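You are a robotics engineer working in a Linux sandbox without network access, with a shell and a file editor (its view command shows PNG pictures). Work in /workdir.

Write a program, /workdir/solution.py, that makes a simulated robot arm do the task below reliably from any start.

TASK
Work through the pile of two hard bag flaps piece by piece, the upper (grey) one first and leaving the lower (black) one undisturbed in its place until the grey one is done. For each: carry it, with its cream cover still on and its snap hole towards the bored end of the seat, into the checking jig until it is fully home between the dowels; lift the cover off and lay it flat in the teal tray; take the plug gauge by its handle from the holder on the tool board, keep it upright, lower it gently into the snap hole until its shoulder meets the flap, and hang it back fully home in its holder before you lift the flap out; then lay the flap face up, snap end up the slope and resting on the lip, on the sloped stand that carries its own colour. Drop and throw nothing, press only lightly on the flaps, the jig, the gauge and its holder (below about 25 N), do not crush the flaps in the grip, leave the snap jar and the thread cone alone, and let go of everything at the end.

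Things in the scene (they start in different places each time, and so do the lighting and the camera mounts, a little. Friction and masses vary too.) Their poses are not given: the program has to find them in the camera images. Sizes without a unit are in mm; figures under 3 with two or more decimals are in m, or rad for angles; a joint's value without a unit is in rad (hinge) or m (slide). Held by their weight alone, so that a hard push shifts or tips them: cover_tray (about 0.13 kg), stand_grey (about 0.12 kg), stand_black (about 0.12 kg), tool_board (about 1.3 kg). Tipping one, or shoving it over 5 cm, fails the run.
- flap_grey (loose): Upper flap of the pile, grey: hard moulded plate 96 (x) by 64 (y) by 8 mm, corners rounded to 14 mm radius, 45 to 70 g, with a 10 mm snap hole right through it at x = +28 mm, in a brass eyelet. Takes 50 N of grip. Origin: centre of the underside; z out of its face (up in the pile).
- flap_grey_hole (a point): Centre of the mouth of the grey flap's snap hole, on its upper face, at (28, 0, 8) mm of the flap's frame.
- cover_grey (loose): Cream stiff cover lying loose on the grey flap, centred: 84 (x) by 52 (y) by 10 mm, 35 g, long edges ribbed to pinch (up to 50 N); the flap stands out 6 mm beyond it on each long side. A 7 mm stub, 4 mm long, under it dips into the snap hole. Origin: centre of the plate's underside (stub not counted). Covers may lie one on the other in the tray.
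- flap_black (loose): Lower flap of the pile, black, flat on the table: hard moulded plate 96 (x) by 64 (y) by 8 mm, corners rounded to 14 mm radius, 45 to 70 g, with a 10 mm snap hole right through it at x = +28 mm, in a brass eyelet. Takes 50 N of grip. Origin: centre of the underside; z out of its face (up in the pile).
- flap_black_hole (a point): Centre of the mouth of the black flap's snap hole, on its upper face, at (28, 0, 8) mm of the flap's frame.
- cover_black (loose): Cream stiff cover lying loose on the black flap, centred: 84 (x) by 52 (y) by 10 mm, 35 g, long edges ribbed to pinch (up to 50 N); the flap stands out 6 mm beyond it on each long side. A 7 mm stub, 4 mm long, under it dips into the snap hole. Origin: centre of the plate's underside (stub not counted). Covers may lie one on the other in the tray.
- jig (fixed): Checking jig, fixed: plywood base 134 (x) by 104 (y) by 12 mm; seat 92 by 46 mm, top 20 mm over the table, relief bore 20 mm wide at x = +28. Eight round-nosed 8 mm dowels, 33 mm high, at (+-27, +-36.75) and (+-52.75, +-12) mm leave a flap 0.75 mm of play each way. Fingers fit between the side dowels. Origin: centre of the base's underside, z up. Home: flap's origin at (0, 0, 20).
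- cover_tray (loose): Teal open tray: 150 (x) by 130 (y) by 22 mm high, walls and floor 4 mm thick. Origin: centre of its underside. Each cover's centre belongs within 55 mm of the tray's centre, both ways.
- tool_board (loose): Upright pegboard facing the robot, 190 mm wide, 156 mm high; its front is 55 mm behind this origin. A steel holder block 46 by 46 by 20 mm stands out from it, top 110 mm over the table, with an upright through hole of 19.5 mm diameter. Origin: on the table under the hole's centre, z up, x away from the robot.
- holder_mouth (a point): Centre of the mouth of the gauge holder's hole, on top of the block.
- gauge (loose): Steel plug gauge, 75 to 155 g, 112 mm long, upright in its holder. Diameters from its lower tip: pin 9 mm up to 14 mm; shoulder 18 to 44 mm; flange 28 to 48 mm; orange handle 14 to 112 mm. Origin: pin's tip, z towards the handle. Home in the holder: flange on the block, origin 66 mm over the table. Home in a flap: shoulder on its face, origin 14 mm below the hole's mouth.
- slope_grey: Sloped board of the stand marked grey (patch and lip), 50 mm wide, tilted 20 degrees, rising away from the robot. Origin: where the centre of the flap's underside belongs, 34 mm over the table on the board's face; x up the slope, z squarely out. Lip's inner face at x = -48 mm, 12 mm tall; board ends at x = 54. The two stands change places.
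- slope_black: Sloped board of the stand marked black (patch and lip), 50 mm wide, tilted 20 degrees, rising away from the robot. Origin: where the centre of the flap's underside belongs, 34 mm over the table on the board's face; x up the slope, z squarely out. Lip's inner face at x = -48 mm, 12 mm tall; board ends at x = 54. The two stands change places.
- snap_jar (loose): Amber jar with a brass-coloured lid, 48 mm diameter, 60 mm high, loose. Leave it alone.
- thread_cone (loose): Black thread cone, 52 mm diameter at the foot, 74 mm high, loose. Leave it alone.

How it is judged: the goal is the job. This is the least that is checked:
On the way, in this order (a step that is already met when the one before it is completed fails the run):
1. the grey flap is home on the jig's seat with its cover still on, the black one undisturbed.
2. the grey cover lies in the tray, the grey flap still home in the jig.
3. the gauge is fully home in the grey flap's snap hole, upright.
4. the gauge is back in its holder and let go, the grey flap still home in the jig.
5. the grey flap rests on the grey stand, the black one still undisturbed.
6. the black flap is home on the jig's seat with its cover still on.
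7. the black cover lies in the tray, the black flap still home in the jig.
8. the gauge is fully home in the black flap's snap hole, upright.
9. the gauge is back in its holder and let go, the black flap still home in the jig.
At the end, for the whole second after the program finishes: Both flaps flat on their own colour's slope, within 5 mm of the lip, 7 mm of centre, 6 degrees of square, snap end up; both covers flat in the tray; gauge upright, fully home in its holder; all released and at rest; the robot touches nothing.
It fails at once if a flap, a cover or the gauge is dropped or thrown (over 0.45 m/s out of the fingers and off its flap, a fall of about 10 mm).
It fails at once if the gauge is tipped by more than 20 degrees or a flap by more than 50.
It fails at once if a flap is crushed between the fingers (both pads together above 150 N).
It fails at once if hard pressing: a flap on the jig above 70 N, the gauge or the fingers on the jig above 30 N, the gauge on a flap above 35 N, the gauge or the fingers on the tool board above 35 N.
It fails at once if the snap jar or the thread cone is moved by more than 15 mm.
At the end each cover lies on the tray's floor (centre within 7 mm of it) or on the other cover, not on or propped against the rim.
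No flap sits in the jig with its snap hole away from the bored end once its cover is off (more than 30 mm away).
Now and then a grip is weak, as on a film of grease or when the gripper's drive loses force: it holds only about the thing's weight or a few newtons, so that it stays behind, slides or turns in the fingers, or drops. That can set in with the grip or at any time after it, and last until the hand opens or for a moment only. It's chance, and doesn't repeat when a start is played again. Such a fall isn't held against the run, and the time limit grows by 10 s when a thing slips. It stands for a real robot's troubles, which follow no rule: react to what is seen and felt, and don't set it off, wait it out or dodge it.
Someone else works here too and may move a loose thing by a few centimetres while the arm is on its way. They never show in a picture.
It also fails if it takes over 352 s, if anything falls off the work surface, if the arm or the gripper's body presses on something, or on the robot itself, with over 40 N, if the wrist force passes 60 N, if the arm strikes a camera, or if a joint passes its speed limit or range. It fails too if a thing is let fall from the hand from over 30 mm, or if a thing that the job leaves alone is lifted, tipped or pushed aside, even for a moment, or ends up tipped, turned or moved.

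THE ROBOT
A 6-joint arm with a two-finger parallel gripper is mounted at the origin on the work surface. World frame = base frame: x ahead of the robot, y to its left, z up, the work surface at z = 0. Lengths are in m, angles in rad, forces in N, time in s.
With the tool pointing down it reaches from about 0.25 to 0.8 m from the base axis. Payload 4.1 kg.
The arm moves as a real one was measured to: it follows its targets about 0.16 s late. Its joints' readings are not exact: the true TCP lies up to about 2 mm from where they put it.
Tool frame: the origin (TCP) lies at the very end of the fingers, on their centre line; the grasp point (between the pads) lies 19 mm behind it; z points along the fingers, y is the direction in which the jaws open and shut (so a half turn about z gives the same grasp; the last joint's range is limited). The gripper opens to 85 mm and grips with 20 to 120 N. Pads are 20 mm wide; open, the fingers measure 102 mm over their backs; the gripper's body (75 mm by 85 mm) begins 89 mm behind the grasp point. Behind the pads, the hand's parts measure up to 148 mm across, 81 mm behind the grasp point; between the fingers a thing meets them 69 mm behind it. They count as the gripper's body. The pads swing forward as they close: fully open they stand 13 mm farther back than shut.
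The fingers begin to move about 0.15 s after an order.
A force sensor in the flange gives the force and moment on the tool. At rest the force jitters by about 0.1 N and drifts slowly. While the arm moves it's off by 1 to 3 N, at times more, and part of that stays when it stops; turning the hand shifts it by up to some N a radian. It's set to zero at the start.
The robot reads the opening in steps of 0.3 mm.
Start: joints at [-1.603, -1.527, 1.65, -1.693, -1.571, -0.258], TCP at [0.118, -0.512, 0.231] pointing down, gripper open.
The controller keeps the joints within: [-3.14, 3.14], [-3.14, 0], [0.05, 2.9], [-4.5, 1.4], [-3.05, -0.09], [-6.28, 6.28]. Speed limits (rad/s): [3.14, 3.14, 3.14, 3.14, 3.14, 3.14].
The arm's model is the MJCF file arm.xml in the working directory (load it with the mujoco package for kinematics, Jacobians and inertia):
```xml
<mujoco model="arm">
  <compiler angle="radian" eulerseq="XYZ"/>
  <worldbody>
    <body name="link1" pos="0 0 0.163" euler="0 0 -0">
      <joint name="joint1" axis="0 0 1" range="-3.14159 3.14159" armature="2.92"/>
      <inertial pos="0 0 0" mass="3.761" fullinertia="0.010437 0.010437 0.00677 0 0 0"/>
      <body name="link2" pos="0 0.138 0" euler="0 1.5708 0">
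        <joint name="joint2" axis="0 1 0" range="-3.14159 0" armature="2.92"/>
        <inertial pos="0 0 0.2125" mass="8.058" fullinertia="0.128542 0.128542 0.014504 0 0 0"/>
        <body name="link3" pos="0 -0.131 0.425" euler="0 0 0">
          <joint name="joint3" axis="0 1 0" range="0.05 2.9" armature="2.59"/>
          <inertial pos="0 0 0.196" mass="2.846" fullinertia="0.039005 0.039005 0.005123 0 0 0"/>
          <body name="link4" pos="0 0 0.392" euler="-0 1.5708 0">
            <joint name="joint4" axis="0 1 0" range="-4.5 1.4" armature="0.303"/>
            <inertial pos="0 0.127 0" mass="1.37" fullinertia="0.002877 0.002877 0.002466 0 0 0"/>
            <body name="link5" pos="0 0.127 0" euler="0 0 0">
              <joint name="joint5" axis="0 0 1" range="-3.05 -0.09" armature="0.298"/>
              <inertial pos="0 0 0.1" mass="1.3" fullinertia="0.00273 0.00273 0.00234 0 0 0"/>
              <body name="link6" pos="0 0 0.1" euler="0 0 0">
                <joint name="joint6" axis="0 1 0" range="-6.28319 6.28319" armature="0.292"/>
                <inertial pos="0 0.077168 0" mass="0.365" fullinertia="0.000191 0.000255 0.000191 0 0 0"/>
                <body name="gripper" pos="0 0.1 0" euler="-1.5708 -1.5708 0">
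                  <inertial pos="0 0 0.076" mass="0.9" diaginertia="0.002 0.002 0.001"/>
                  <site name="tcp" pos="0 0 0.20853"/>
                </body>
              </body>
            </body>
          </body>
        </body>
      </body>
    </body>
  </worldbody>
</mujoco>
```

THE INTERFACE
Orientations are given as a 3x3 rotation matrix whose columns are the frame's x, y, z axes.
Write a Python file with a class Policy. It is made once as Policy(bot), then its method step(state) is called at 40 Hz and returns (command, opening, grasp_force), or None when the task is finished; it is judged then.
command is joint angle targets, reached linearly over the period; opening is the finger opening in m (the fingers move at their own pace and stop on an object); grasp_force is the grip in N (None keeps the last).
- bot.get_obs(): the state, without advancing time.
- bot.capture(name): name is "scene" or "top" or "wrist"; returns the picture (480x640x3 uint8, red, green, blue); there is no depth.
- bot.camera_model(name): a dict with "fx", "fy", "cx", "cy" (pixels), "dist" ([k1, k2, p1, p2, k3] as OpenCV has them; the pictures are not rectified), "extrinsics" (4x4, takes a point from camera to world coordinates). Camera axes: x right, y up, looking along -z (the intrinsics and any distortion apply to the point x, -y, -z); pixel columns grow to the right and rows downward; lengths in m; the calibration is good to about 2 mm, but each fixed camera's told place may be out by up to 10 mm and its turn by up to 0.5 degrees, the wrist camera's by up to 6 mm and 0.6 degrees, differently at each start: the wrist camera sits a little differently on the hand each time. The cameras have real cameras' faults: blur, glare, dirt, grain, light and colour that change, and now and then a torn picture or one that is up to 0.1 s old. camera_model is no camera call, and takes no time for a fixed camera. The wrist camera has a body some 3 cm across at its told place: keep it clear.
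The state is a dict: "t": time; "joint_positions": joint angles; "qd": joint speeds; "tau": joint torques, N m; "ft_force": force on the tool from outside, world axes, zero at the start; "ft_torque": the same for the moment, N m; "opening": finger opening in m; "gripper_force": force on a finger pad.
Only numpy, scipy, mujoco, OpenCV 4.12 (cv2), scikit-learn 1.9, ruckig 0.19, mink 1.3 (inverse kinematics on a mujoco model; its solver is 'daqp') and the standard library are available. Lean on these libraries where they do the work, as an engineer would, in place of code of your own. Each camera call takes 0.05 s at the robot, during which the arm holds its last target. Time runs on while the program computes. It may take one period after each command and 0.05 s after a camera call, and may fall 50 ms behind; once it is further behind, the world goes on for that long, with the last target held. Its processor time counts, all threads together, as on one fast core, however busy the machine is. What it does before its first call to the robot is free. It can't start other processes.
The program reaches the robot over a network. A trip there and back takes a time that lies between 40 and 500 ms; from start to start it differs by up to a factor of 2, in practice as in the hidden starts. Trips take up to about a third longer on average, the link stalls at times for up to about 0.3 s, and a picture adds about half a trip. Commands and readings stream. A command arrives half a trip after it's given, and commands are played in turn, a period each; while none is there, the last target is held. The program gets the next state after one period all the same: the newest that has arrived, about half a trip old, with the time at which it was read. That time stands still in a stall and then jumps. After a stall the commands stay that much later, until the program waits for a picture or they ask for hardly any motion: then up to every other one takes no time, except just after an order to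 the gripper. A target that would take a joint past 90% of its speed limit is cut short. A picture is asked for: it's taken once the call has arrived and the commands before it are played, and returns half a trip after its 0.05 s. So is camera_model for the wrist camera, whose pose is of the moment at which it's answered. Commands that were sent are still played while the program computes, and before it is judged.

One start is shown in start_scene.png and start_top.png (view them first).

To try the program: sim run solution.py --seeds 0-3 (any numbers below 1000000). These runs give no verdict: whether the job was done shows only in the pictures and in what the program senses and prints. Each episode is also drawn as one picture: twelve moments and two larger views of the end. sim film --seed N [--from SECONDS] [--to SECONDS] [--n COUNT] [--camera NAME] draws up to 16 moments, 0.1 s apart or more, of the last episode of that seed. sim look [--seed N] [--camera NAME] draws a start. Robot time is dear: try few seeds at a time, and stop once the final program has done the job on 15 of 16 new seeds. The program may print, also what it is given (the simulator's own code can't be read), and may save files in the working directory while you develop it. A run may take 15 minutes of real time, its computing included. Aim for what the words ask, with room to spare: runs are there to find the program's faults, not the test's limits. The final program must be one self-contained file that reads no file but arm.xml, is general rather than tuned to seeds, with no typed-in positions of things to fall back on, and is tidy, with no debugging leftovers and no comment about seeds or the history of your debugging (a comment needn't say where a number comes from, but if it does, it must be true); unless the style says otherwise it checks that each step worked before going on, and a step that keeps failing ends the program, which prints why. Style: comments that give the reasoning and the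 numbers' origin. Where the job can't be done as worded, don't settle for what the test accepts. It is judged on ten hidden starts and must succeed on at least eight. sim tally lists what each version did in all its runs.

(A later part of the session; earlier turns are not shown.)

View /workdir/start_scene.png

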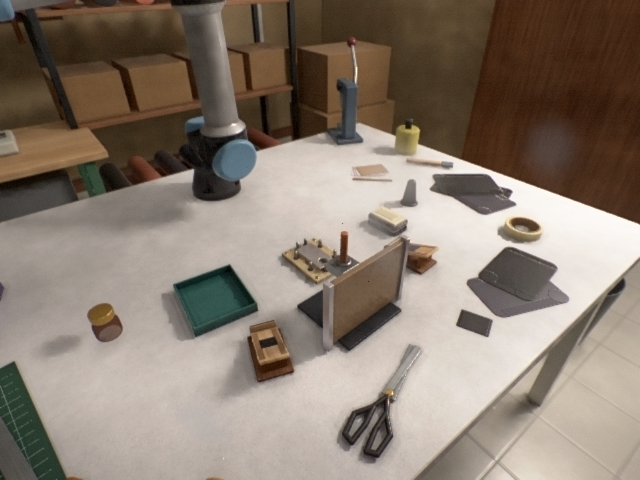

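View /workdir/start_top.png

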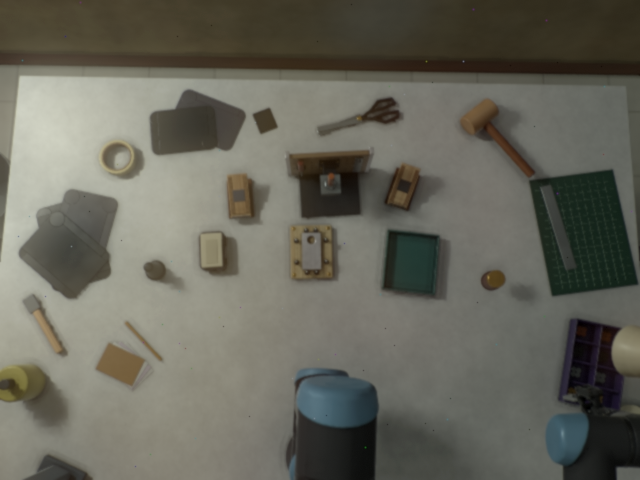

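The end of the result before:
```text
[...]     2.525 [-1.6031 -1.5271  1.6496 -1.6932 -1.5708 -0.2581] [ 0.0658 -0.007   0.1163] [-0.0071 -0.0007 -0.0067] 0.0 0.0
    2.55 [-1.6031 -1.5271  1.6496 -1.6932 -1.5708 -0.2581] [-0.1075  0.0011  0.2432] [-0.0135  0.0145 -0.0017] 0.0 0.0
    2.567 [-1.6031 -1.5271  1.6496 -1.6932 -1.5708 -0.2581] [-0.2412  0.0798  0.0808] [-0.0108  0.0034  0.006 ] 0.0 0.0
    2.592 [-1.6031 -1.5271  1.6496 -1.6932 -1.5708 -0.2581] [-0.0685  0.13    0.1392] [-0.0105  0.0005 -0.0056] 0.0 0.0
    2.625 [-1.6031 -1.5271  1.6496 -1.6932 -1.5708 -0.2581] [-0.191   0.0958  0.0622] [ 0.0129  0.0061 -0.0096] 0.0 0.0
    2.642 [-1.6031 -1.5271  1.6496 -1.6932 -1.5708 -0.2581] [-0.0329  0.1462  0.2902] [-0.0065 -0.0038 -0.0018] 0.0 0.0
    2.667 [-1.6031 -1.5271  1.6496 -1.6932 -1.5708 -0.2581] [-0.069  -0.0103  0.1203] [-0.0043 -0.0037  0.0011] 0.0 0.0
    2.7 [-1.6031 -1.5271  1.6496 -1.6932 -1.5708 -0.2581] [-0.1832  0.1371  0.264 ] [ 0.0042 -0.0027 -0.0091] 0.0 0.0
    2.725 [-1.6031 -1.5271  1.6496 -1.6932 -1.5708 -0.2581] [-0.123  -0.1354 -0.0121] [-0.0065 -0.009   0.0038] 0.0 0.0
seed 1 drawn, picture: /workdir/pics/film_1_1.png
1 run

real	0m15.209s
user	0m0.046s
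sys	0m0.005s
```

```bash
cd /workdir; cat > dev/p1.py <<'E'
import numpy as np, mujoco, time, cv2, pickle
from scipy.spatial.transform import Rotation as Rot
np.set_printoptions(precision=4,suppress=True,linewidth=150)
m=mujoco.MjModel.from_xml_path('arm.xml'); d=mujoco.MjData(m)
def fk(q):
    d.qpos[:]=q; mujoco.mj_kinematics(m,d); mujoco.mj_comPos(m,d)
    T=np.eye(4);T[:3,:3]=d.site_xmat[0].reshape(3,3);T[:3,3]=d.site_xpos[0]; return T
def ik(T,q):
    q=q.copy();J=np.zeros((6,6))
    for i in range(200):
        C=fk(q); e=np.r_[T[:3,3]-C[:3,3],Rot.from_matrix(T[:3,:3]@C[:3,:3].T).as_rotvec()]
        if np.abs(e).max()<1e-6: break
        mujoco.mj_jacSite(m,d,J[:3],J[3:],0); dq=np.linalg.solve(J,e); q+=dq*min(1,.2/np.abs(dq).max())
    return q
def pose(p,yaw):
    T=np.eye(4);c,s=np.cos(yaw),np.sin(yaw);T[:3,:3]=[[c,s,0],[s,-c,0],[0,0,-1]];T[:3,3]=p;return T
class Policy:
    def __init__(s,bot):
        s.b=bot; s.st=bot.get_obs(); s.q=np.array(s.st['joint_positions']); s.g=s.run(); s.o=.085
    def step(s,st):
        s.st=st
        try: next(s.g)
        except StopIteration: return None
        return s.q,s.o,20
    def go(s,q):
        q0=s.q.copy(); n=int(max(.8,np.abs(q-q0).max()/1.0)*40)
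        for i in range(1,n+1):
            u=i/n; s.q=q0+(q-q0)*(10*u**3-15*u**4+6*u**5); yield
        for i in range(20): yield
    def run(s):
        cm=s.b.camera_model('top'); E=cm['extrinsics']
        def bp(u,v,z):
            r=E[:3,:3]@[(u-cm['cx'])/cm['fx'],-(v-cm['cy'])/cm['fy'],-1]; return E[:3,3]+r*(z-E[2,3])/r[2]
        P=dict(tray=bp(427,271,.02),jig=bp(324,267,.02),pile=bp(206,275,.036),s1=bp(229,211,.034),gauge=bp(316,203,.11),s2=bp(392,199,.034))
        print(P); out=[]
        for yaw,j6 in((np.pi,-np.pi),(0,0)):
          for k,p in P.items():
            q0=np.array([-.2,-1.5,1.65,-1.7,-1.57,j6])
            yield from s.go(ik(pose([p[0],p[1],.22],yaw),q0))
            if k!='gauge': yield from s.go(ik(pose(p+[0,0,.04],yaw),q0))
            else: yield from s.go(ik(pose(p+[0,0,.08],yaw),q0))
            im=s.b.capture('wrist'); c=s.b.camera_model('wrist'); o=s.b.get_obs()
            X=np.linalg.inv(fk(o['joint_positions']))@c['extrinsics']
            print(k,X[:3,3],Rot.from_matrix(X[:3,:3]).as_rotvec(),o['ft_force'],(o['joint_positions']-s.q)*1000)
            out.append((k,im,c,o))
            yield from s.go(ik(pose([p[0],p[1],.22],yaw),q0))
        pickle.dump(out,open('data/p1.pkl','wb'))
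E
time sim run dev/p1.py --seeds 1; python -c "
import pickle,cv2,numpy as np
o=pickle.load(open('data/p1.pkl','rb'));ims=[x[1][:,:,::-1] for x in o]
cv2.imwrite('pics/m.png',np.vstack([np.hstack(ims[0:3]),np.hstack(ims[3:6])]))
cv2.imwrite('pics/m2.png',np.vstack([np.hstack(ims[6:9]),np.hstack(ims[9:12])]))"
```

View /workdir/pics/m.png

View /workdir/pics/m2.png

```text
seed 1: ran (58.53 s, 0.07 s of it while the program computed)
  peaks (forces smoothed over 0.04 s; joint_speed as a share of its limit): {'wrist_N': 2.79, 'joint_speed': 0.59}
  printed:
    {'tray': array([ 0.4462, -0.2509,  0.02  ]), 'jig': array([0.4661, 0.0023, 0.02  ]), 'pile': array([0.4548, 0.2916, 0.036 ]), 's1': array([0.6148, 0.2343, 0.034 ]), 'gauge': array([0.6058, 0.0158, 0.11  ]), 's2': array([ 0.6295, -0.1745,  0.034 ])}
    tray [ 0.0835 -0.0162 -0.1886] [2.0684 2.0696 0.2944] [-5.2305  1.7945  0.6296] [-0.0016 -0.0001 -0.0043  0.0107 -0.0011 -0.0007]
    jig [ 0.0835 -0.0162 -0.1886] [2.0684 2.0696 0.2944] [-5.3954  1.8996  0.7045] [-0.0006 -0.001  -0.0007  0.0064 -0.0001  0.0004]
    pile [ 0.0835 -0.0162 -0.1886] [2.0684 2.0696 0.2944] [-5.1256  2.077   0.0659] [ 0.0053  0.0043 -0.0024  0.0006 -0.0002 -0.0057]
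    s1 [ 0.0835 -0.0162 -0.1886] [2.0684 2.0696 0.2944] [-5.1894  1.2655  0.4042] [ 0.0042  0.0031 -0.0073 -0.0048 -0.     -0.0068]
    gauge [ 0.0835 -0.0162 -0.1886] [2.0684 2.0696 0.2944] [-4.9698  2.2434  0.6309] [-0.0038 -0.      0.0011  0.0033 -0.0001 -0.0029]
    s2 [ 0.0835 -0.0162 -0.1886] [2.0684 2.0696 0.2944] [-5.0145  1.4034 -0.291 ] [ 0.0051 -0.0002 -0.002   0.0076 -0.0004  0.0061]
    tray [ 0.0835 -0.0162 -0.1886] [2.0684 2.0696 0.2944] [0.9506 4.2472 0.0413] [-0.0006 -0.0002 -0.0026  0.004  -0.0063  0.0077]
    jig [ 0.0835 -0.0162 -0.1886] [2.0684 2.0696 0.2944] [1.4716 4.8242 0.0191] [ 0.001  -0.0007 -0.0004  0.0037  0.0048 -0.0027]
    pile [ 0.0835 -0.0162 -0.1886] [2.0684 2.0696 0.2944] [1.283  4.5116 0.369 ] [ 0.0066  0.0049 -0.0038  0.0037  0.0048  0.0029]
    s1 [ 0.0835 -0.0162 -0.1886] [2.0684 2.0696 0.2944] [1.3431 4.2703 0.2565] [ 0.0053  0.0036  0.0037 -0.003   0.0047  0.0016]
    gauge [ 0.0835 -0.0162 -0.1886] [2.0684 2.0696 0.2944] [1.8084 4.531  0.6483] [-0.0026  0.0001  0.0013  0.0015  0.0047 -0.0063]
    s2 [ 0.0835 -0.0162 -0.1886] [2.0684 2.0696 0.2944] [1.1265 4.8888 0.216 ] [ 0.0062 -0.0003 -0.0009  0.0032  0.0051  0.0025]
seed 1 drawn, picture: /workdir/pics/film_2_1.png
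1 run

real	2m7.675s
user	0m0.039s
sys	0m0.022s
```

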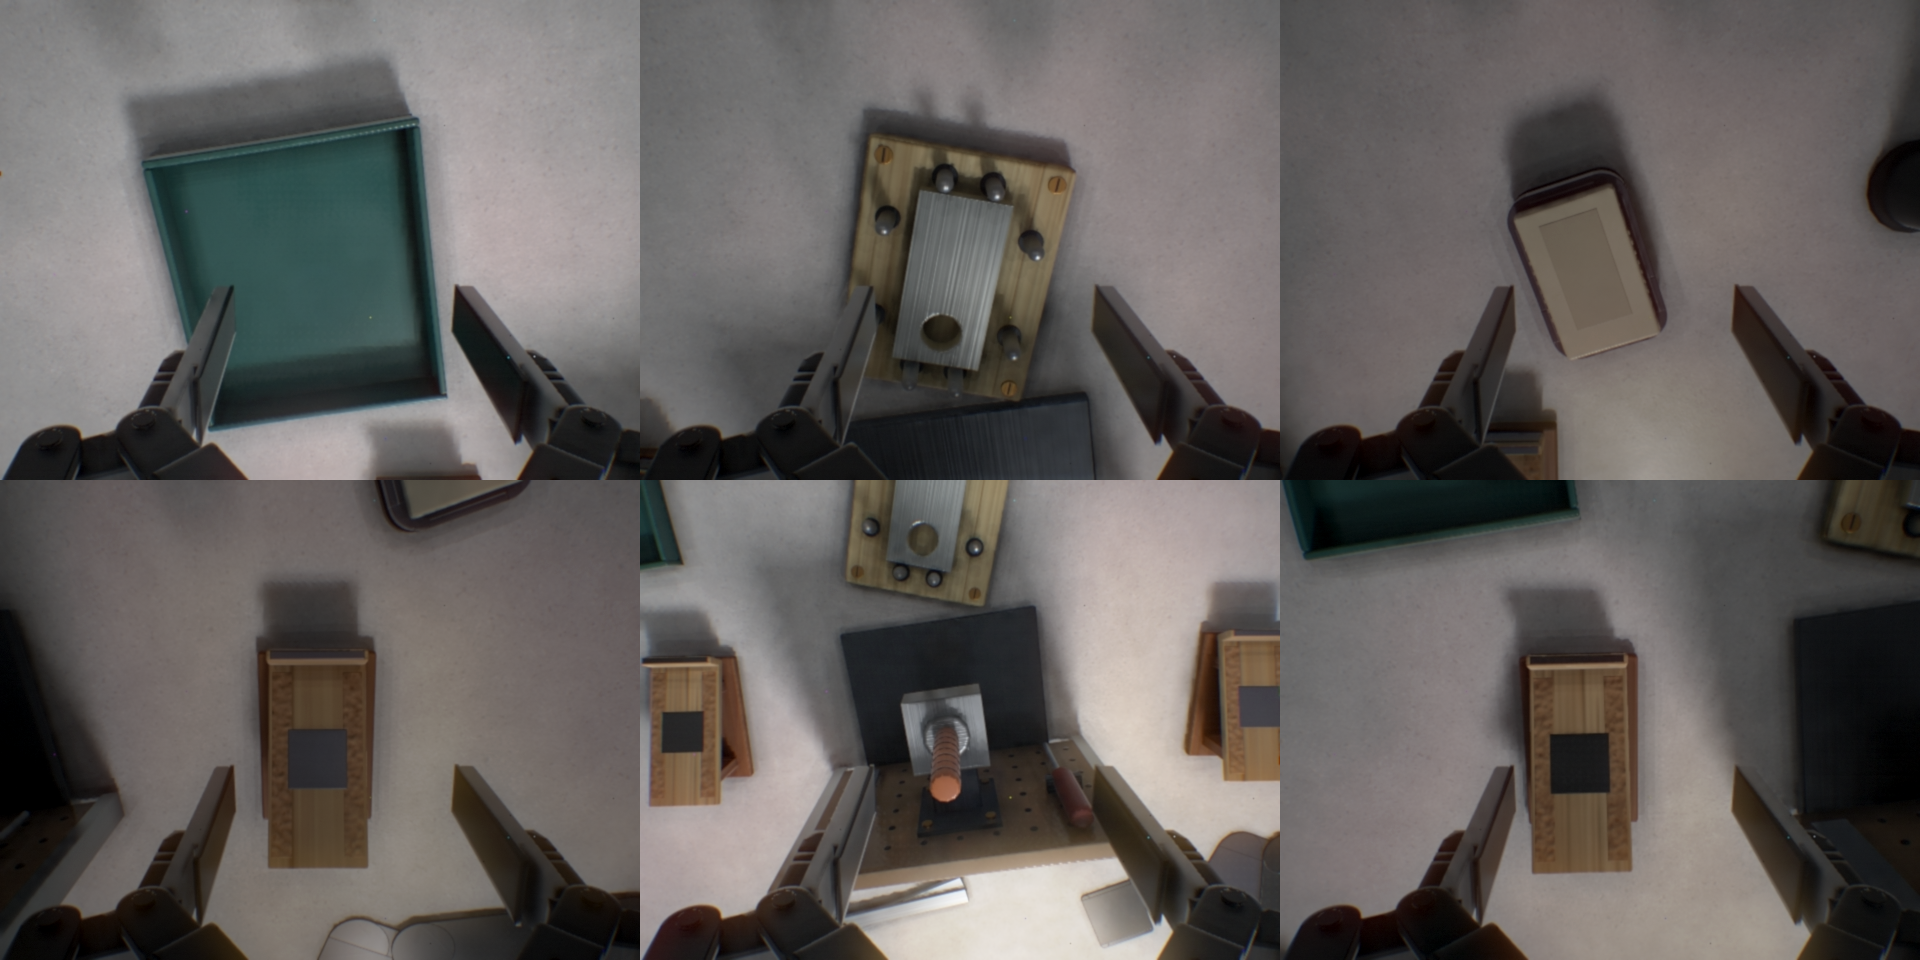

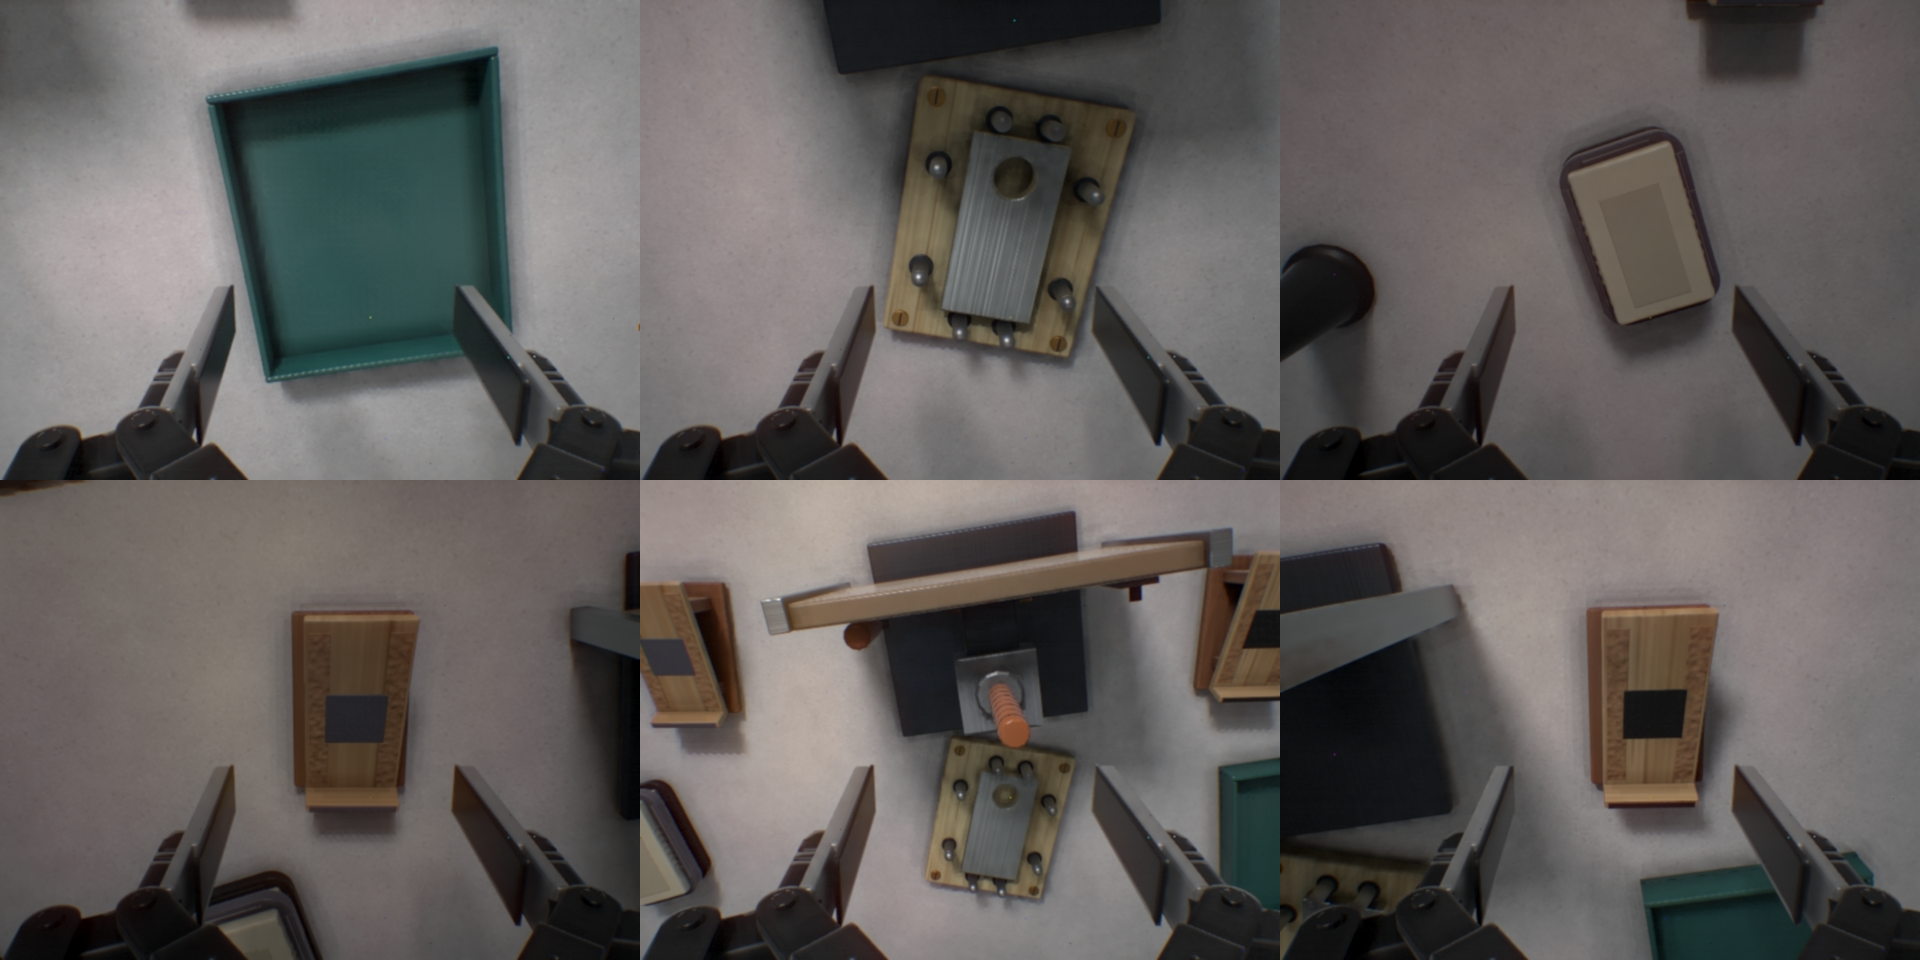

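```bash
cd /workdir; cat > dev/z.py <<'E'
import pickle,cv2,numpy as np
o=pickle.load(open('data/p1.pkl','rb'))
def crop(i,u,v,r=130,s=3.6):
    im=o[i][1][v-r:v+r,u-r:u+r,::-1]; im=cv2.resize(im,(940,940),interpolation=cv2.INTER_CUBIC)
    return (255*(im/255.)**.65).astype(np.uint8)
cv2.imwrite('pics/m.png',np.hstack([crop(2,305,262),crop(8,360,225)]))
cv2.imwrite('pics/m2.png',np.vstack([np.hstack([crop(1,320,265,160),crop(7,370,220,160)]),np.hstack([crop(4,305,262,100),crop(10,360,215,100)])]))
E
python dev/z.py
```

View /workdir/pics/m.png

View /workdir/pics/m2.png

View /workdir/pics/film_2_1.png

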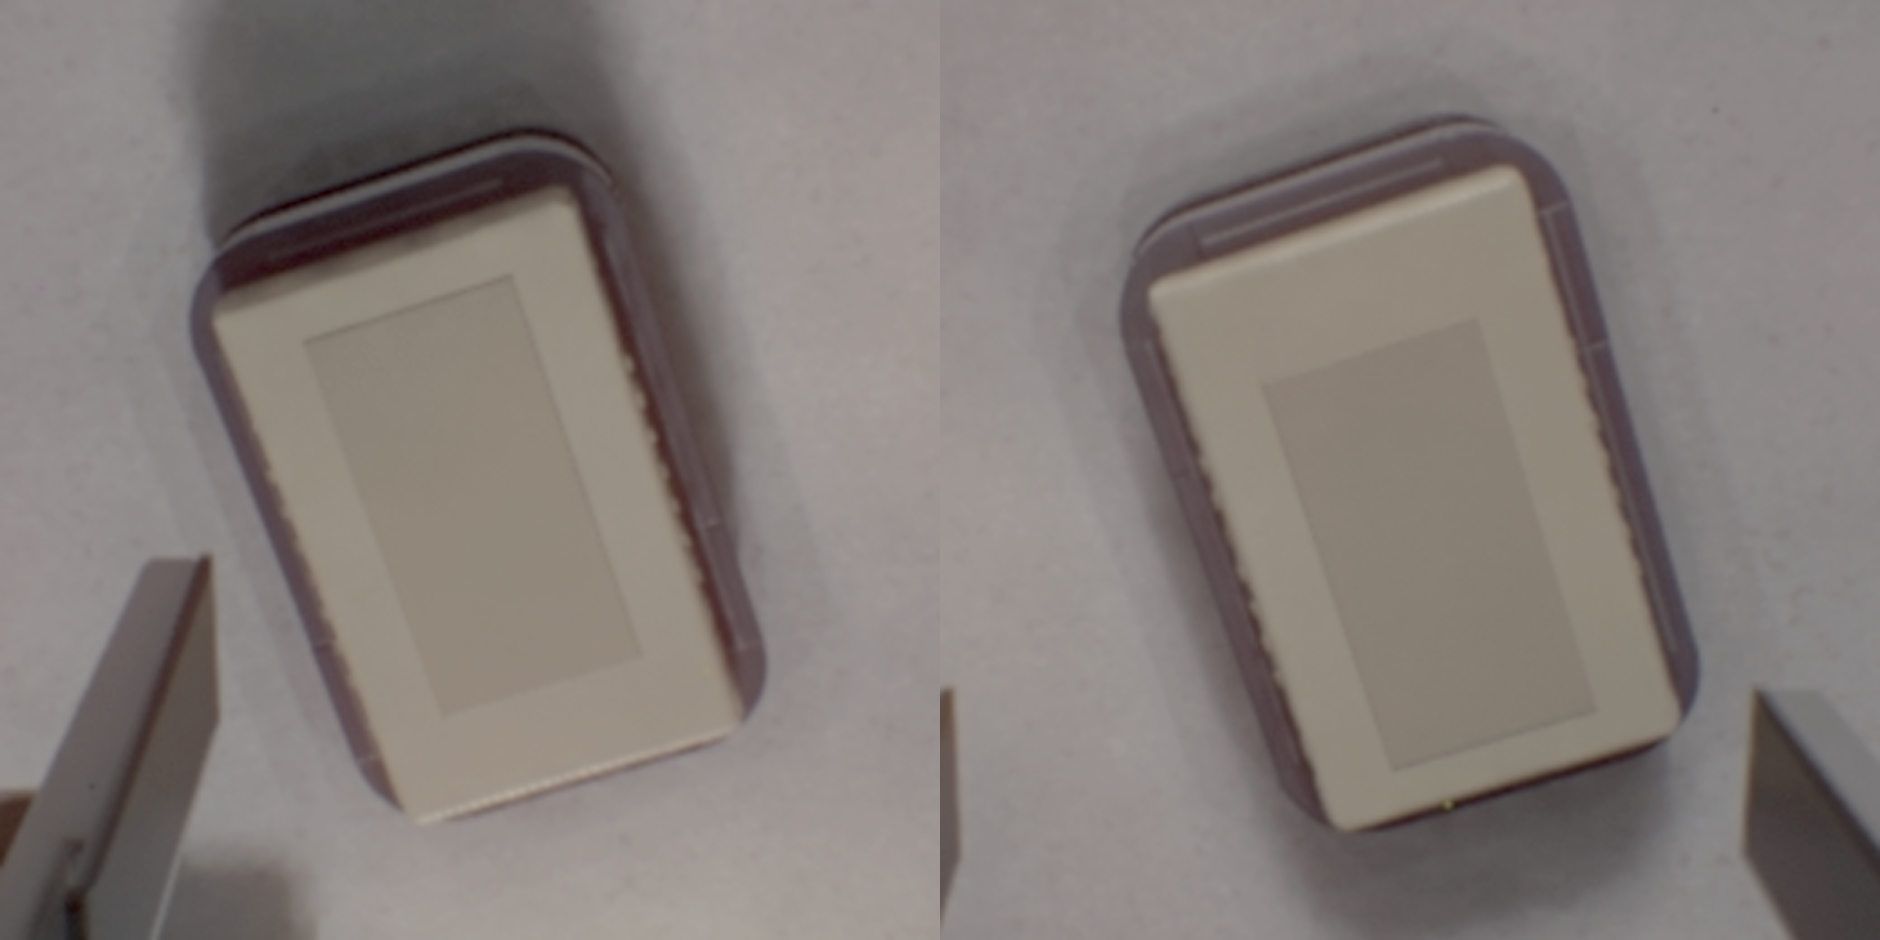

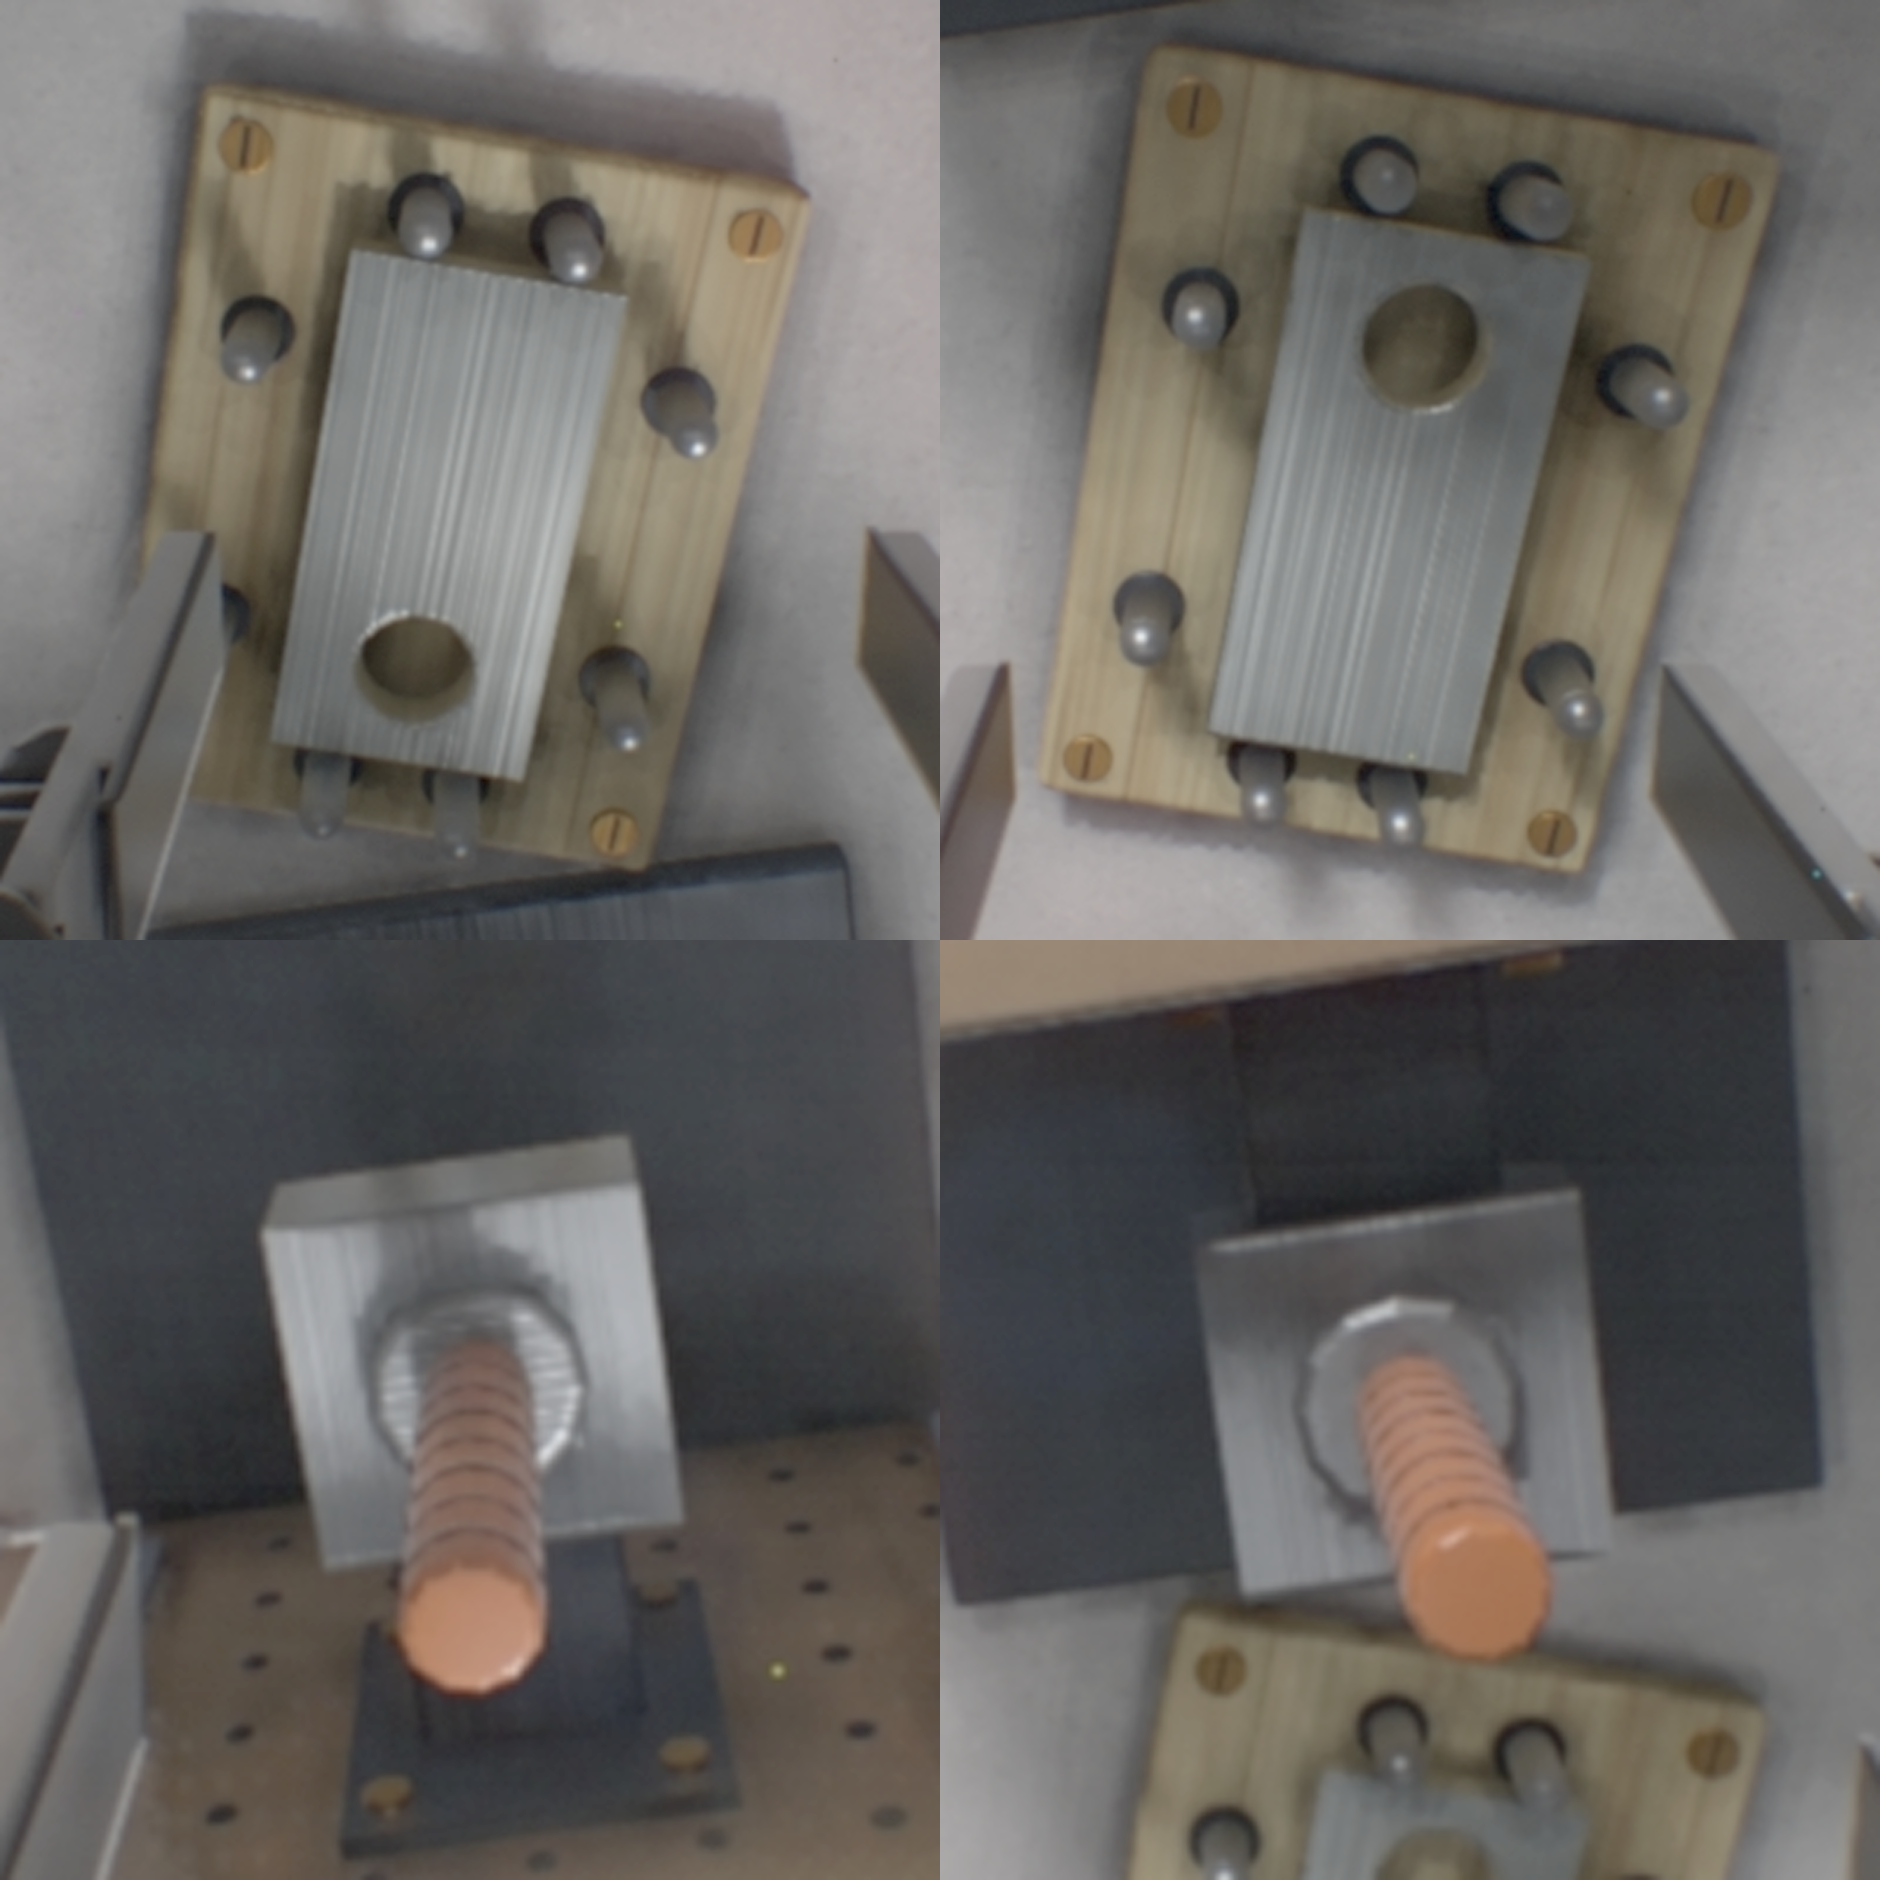

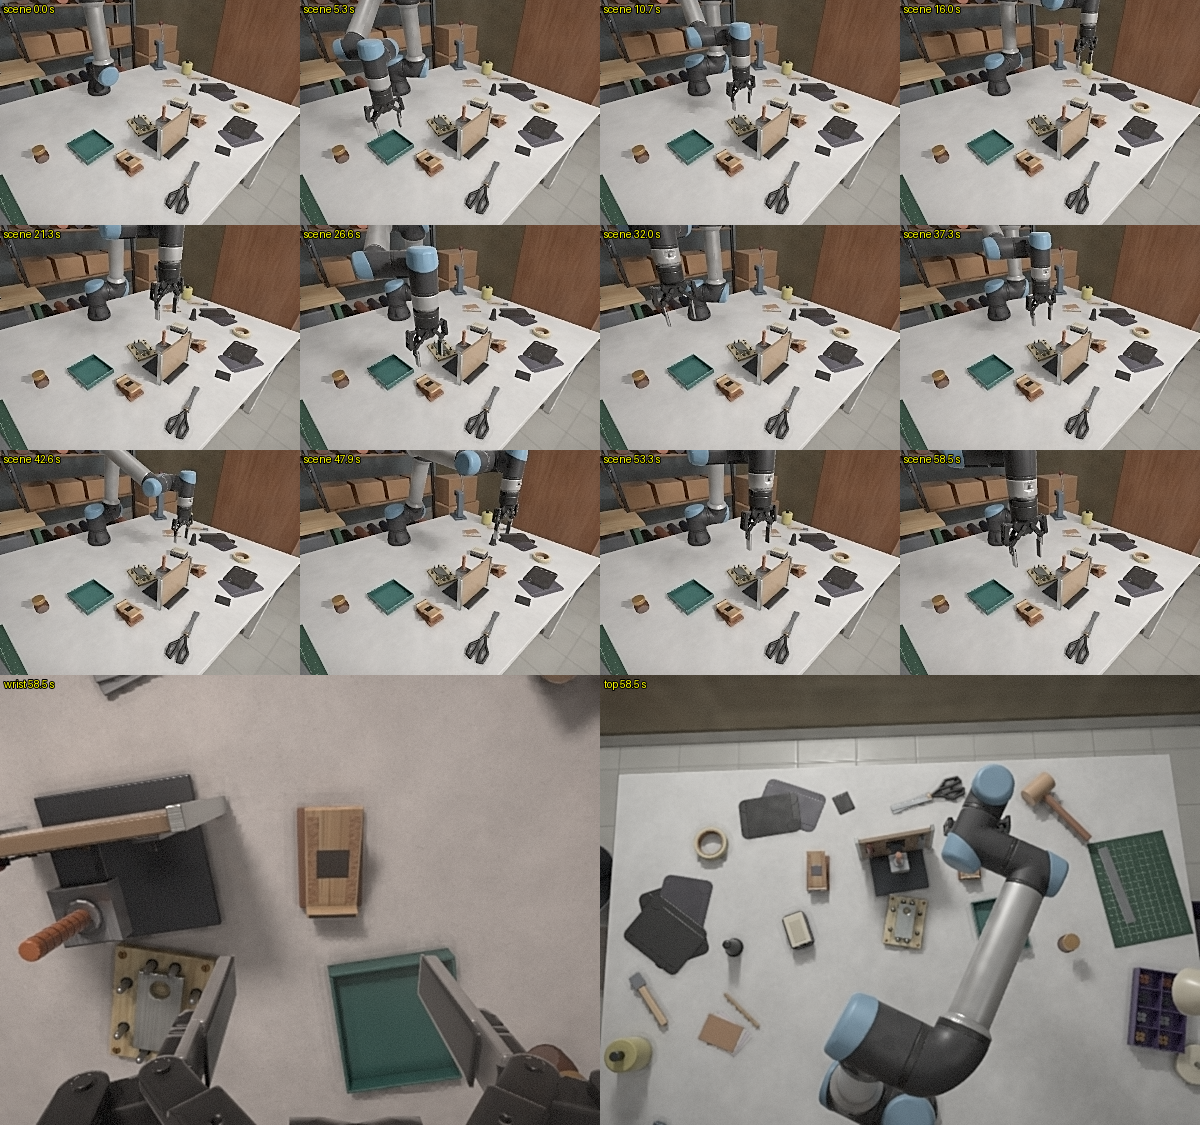

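```bash
cd /workdir; cat > dev/p2.py <<'E'
import numpy as np, pickle, time
class Policy:
    def __init__(s,bot):
        t=time.time()
        o={c:(bot.capture(c),bot.camera_model(c)) for c in ['top','wrist']}
        print(time.time()-t,bot.get_obs()['t'], o['wrist'][1])
        pickle.dump(o,open('data/top_%d.pkl'%(abs(o['top'][1]['extrinsics'][0,3])*1e6),'wb'))
    def step(s,st): return None
E
time sim run dev/p2.py --seeds 0-11 | grep -v peaks | grep -E "ran|fx"; ls data
cat > dev/p3.py <<'E'
exec(open('dev/p1.py').read().replace('class Policy','class Base'))
class Policy(Base):
    def run(s):
        out=[]; p=np.array([0.470,0.0,0.02]); jy=-0.17
        q0=np.array([-.2,-1.5,1.65,-1.7,-1.57,0])
        yield from s.go(ik(pose([.42,0,.2],0),q0))
        t0=time.time(); tc=0
        for yaw,back,side,z,op in[(0,.05,0,.12,.085),(0,0,0,.06,.085),(0,.06,0,.05,.064),(0,.03,.06,.05,.052),(0,.03,-.06,.05,.014),(-1.57,.02,0,.06,.085),(0,0,0,.06,.085),(1.57,.02,0,.06,.085),(3.14,.0,0,.06,.085),(3.14,.0,0,.13,.085),(0,0,0,.06,0)]:
            T=pose([p[0],p[1],z],yaw+jy); T[:3,3]+=-back*T[:3,0]+side*T[:3,1]; s.o=op
            qq=s.q.copy(); qq[5]=qq[0]+1.57-yaw-jy
            yield from s.go(ik(T,qq))
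            t=time.time(); im=s.b.capture('wrist'); tc+=time.time()-t; c=s.b.camera_model('wrist'); o=s.b.get_obs()
            out.append((im,c,o))
        print('real',time.time()-t0,'cap',tc,'sim',s.st['t'])
        pickle.dump(out,open('data/p3.pkl','wb'))
        z=.025
        yield from s.go(ik(pose([p[0]-.01,p[1],z],jy),s.q))
        f0=s.st['ft_force'].copy()
        while z>.016:
            z-=.0002; s.q=ik(pose([p[0]-.01,p[1],z],jy),s.q)
            for i in range(20 if z<.023 else 4): yield
            f=s.st['ft_force']-f0; print(round(z*1e3,2),round(fk(s.st['joint_positions'])[2,3]*1e3,3),f)
            if f[2]>10: break
        for k in range(5):
            for i in range(10): yield
            print(s.st['ft_force']-f0,round(fk(s.st['joint_positions'])[2,3]*1e3,3))
        yield from s.go(ik(pose([p[0]-.01,p[1],.06],jy),s.q))
E
time sim run dev/p3.py --seeds 1
```

```text
seed 0: ran (1.92 s)
    7.69604754447937 0.5583 {'fx': 485.0, 'fy': 485.0, 'cx': 310.5, 'cy': 219.0, 'dist': array([ 0.16, -0.22,  0.  ,  0.  ,  0.  ]), 'extrinsics': array([[-9.74709264e-01,  2.14283134e-01,  6.34396516e-02,
seed 1: ran (2.05 s)
    6.367879152297974 0.6583 {'fx': 485.0, 'fy': 485.0, 'cx': 310.5, 'cy': 219.0, 'dist': array([ 0.16, -0.22,  0.  ,  0.  ,  0.  ]), 'extrinsics': array([[-9.74709266e-01,  2.14283126e-01,  6.34396527e-02,
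seed 2: ran (1.95 s)
    6.20519495010376 0.5917 {'fx': 485.0, 'fy': 485.0, 'cx': 310.5, 'cy': 219.0, 'dist': array([ 0.16, -0.22,  0.  ,  0.  ,  0.  ]), 'extrinsics': array([[-9.74709262e-01,  2.14283149e-01,  6.34396276e-02,
seed 3: ran (2.02 s)
    5.886143684387207 0.6417 {'fx': 485.0, 'fy': 485.0, 'cx': 310.5, 'cy': 219.0, 'dist': array([ 0.16, -0.22,  0.  ,  0.  ,  0.  ]), 'extrinsics': array([[-9.74709253e-01,  2.14283194e-01,  6.34396192e-02,
seed 4: ran (1.99 s)
    3.174741506576538 0.6167 {'fx': 485.0, 'fy': 485.0, 'cx': 310.5, 'cy': 219.0, 'dist': array([ 0.16, -0.22,  0.  ,  0.  ,  0.  ]), 'extrinsics': array([[-9.74709240e-01,  2.14283232e-01,  6.34396898e-02,
seed 5: ran (1.98 s)
    4.41511869430542 0.625 {'fx': 485.0, 'fy': 485.0, 'cx': 310.5, 'cy': 219.0, 'dist': array([ 0.16, -0.22,  0.  ,  0.  ,  0.  ]), 'extrinsics': array([[-9.74709293e-01,  2.14283015e-01,  6.34396106e-02,
seed 6: ran (2.02 s)
    4.639383316040039 0.65 {'fx': 485.0, 'fy': 485.0, 'cx': 310.5, 'cy': 219.0, 'dist': array([ 0.16, -0.22,  0.  ,  0.  ,  0.  ]), 'extrinsics': array([[-9.74709266e-01,  2.14283126e-01,  6.34396527e-02,
seed 7: ran (1.82 s)
    5.714818000793457 0.45 {'fx': 485.0, 'fy': 485.0, 'cx': 310.5, 'cy': 219.0, 'dist': array([ 0.16, -0.22,  0.  ,  0.  ,  0.  ]), 'extrinsics': array([[-9.74709248e-01,  2.14283203e-01,  6.34396623e-02,
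seed 8: ran (1.78 s)
    4.978099822998047 0.4417 {'fx': 485.0, 'fy': 485.0, 'cx': 310.5, 'cy': 219.0, 'dist': array([ 0.16, -0.22,  0.  ,  0.  ,  0.  ]), 'extrinsics': array([[-9.74709265e-01,  2.14283122e-01,  6.34396747e-02,
seed 9: ran (1.99 s)
    6.556546449661255 0.6167 {'fx': 485.0, 'fy': 485.0, 'cx': 310.5, 'cy': 219.0, 'dist': array([ 0.16, -0.22,  0.  ,  0.  ,  0.  ]), 'extrinsics': array([[-9.74709263e-01,  2.14283124e-01,  6.34397006e-02,
seed 10: ran (1.81 s)
    5.986566066741943 0.4583 {'fx': 485.0, 'fy': 485.0, 'cx': 310.5, 'cy': 219.0, 'dist': array([ 0.16, -0.22,  0.  ,  0.  ,  0.  ]), 'extrinsics': array([[-9.74709262e-01,  2.14283134e-01,  6.34396732e-02,
seed 11: ran (1.81 s)
    4.703195810317993 0.4417 {'fx': 485.0, 'fy': 485.0, 'cx': 310.5, 'cy': 219.0, 'dist': array([ 0.16, -0.22,  0.  ,  0.  ,  0.  ]), 'extrinsics': array([[-9.74709265e-01,  2.14283122e-01,  6.34396747e-02,
p1.pkl
top_215611.pkl
top_219820.pkl
top_221696.pkl
top_226677.pkl
top_231850.pkl
top_234756.pkl
top_234795.pkl
top_242273.pkl
top_247320.pkl
top_253761.pkl
top_257248.pkl
top_259007.pkl
seed 1: ran (42.28 s)
  peaks (forces smoothed over 0.04 s; joint_speed as a share of its limit): {'wrist_N': 14.5, 'joint_speed': 0.59}
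  printed:
    real 56.79715347290039 cap 13.060187578201294 sim 26.0083
    24.8 25.078 [ 0.0585  0.1617 -0.0022]
    24.6 25.022 [ 0.0562  0.0774 -0.2531]
    24.4 24.924 [ 0.3888  0.032  -0.0695]
    24.2 24.757 [ 0.4635 -0.0524 -0.1902]
    24.0 24.582 [ 0.4387 -0.2273 -0.4116]
    23.8 24.379 [ 0.7376 -0.2443 -0.2754]
    23.6 24.186 [ 0.4704 -0.5001 -0.2398]
    23.4 23.983 [ 0.2682 -0.6748 -0.4687]
    23.2 23.773 [ 0.4313 -0.5008 -0.7013]
    23.0 23.571 [ 0.4482 -0.5012 -0.6627]
    22.8 22.813 [ 0.6123  0.051  -0.8801]
    22.6 22.609 [ 0.603  -0.0139 -0.9576]
    22.4 22.411 [ 0.156  -0.0422 -0.6795]
    22.2 22.213 [ 0.2205  0.2968 -0.6827]
    22.0 22.01 [ 0.1006  0.0654 -0.6917]
    21.8 21.81 [-0.0234  0.3117 -0.6538]
    21.6 21.612 [-0.4394 -0.0295 -0.6546]
    21.4 21.411 [-0.5892 -0.0988 -0.5092]
    21.2 21.213 [-0.7605 -0.2602 -0.5165]
    21.0 21.011 [-0.7801 -0.2285 -0.5126]
    20.8 20.804 [-0.5944 -0.3738 -0.509 ]
    20.6 20.607 [-0.7087 -0.4497 -0.3102]
    20.4 20.411 [-0.6415 -0.0531 -0.2609]
    20.2 20.213 [-0.6861 -0.1013 -0.1358]
    20.0 20.02 [-0.7814 -0.1404 -0.3977]
    19.8 19.809 [-0.6035 -0.3773 -0.3842]
    19.6 19.667 [-1.6049  0.0047  1.7335]
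    19.4 19.622 [-4.0794  0.3239  6.9998]
    19.2 19.584 [-6.6593  0.9935 12.4165]
    [-6.619   0.9108 12.4514] 19.583
    [-6.5776  0.9803 12.9196] 19.588
    [-6.7497  1.099  12.7092] 19.588
    [-6.6557  1.0782 12.4292] 19.583
    [-6.5593  0.8905 12.5905] 19.588
seed 1 drawn, picture: /workdir/pics/film_15_1.png
1 run

real	0m31.533s
user	0m0.050s
sys	0m0.024s

real	1m33.458s
user	0m0.056s
sys	0m0.011s
```

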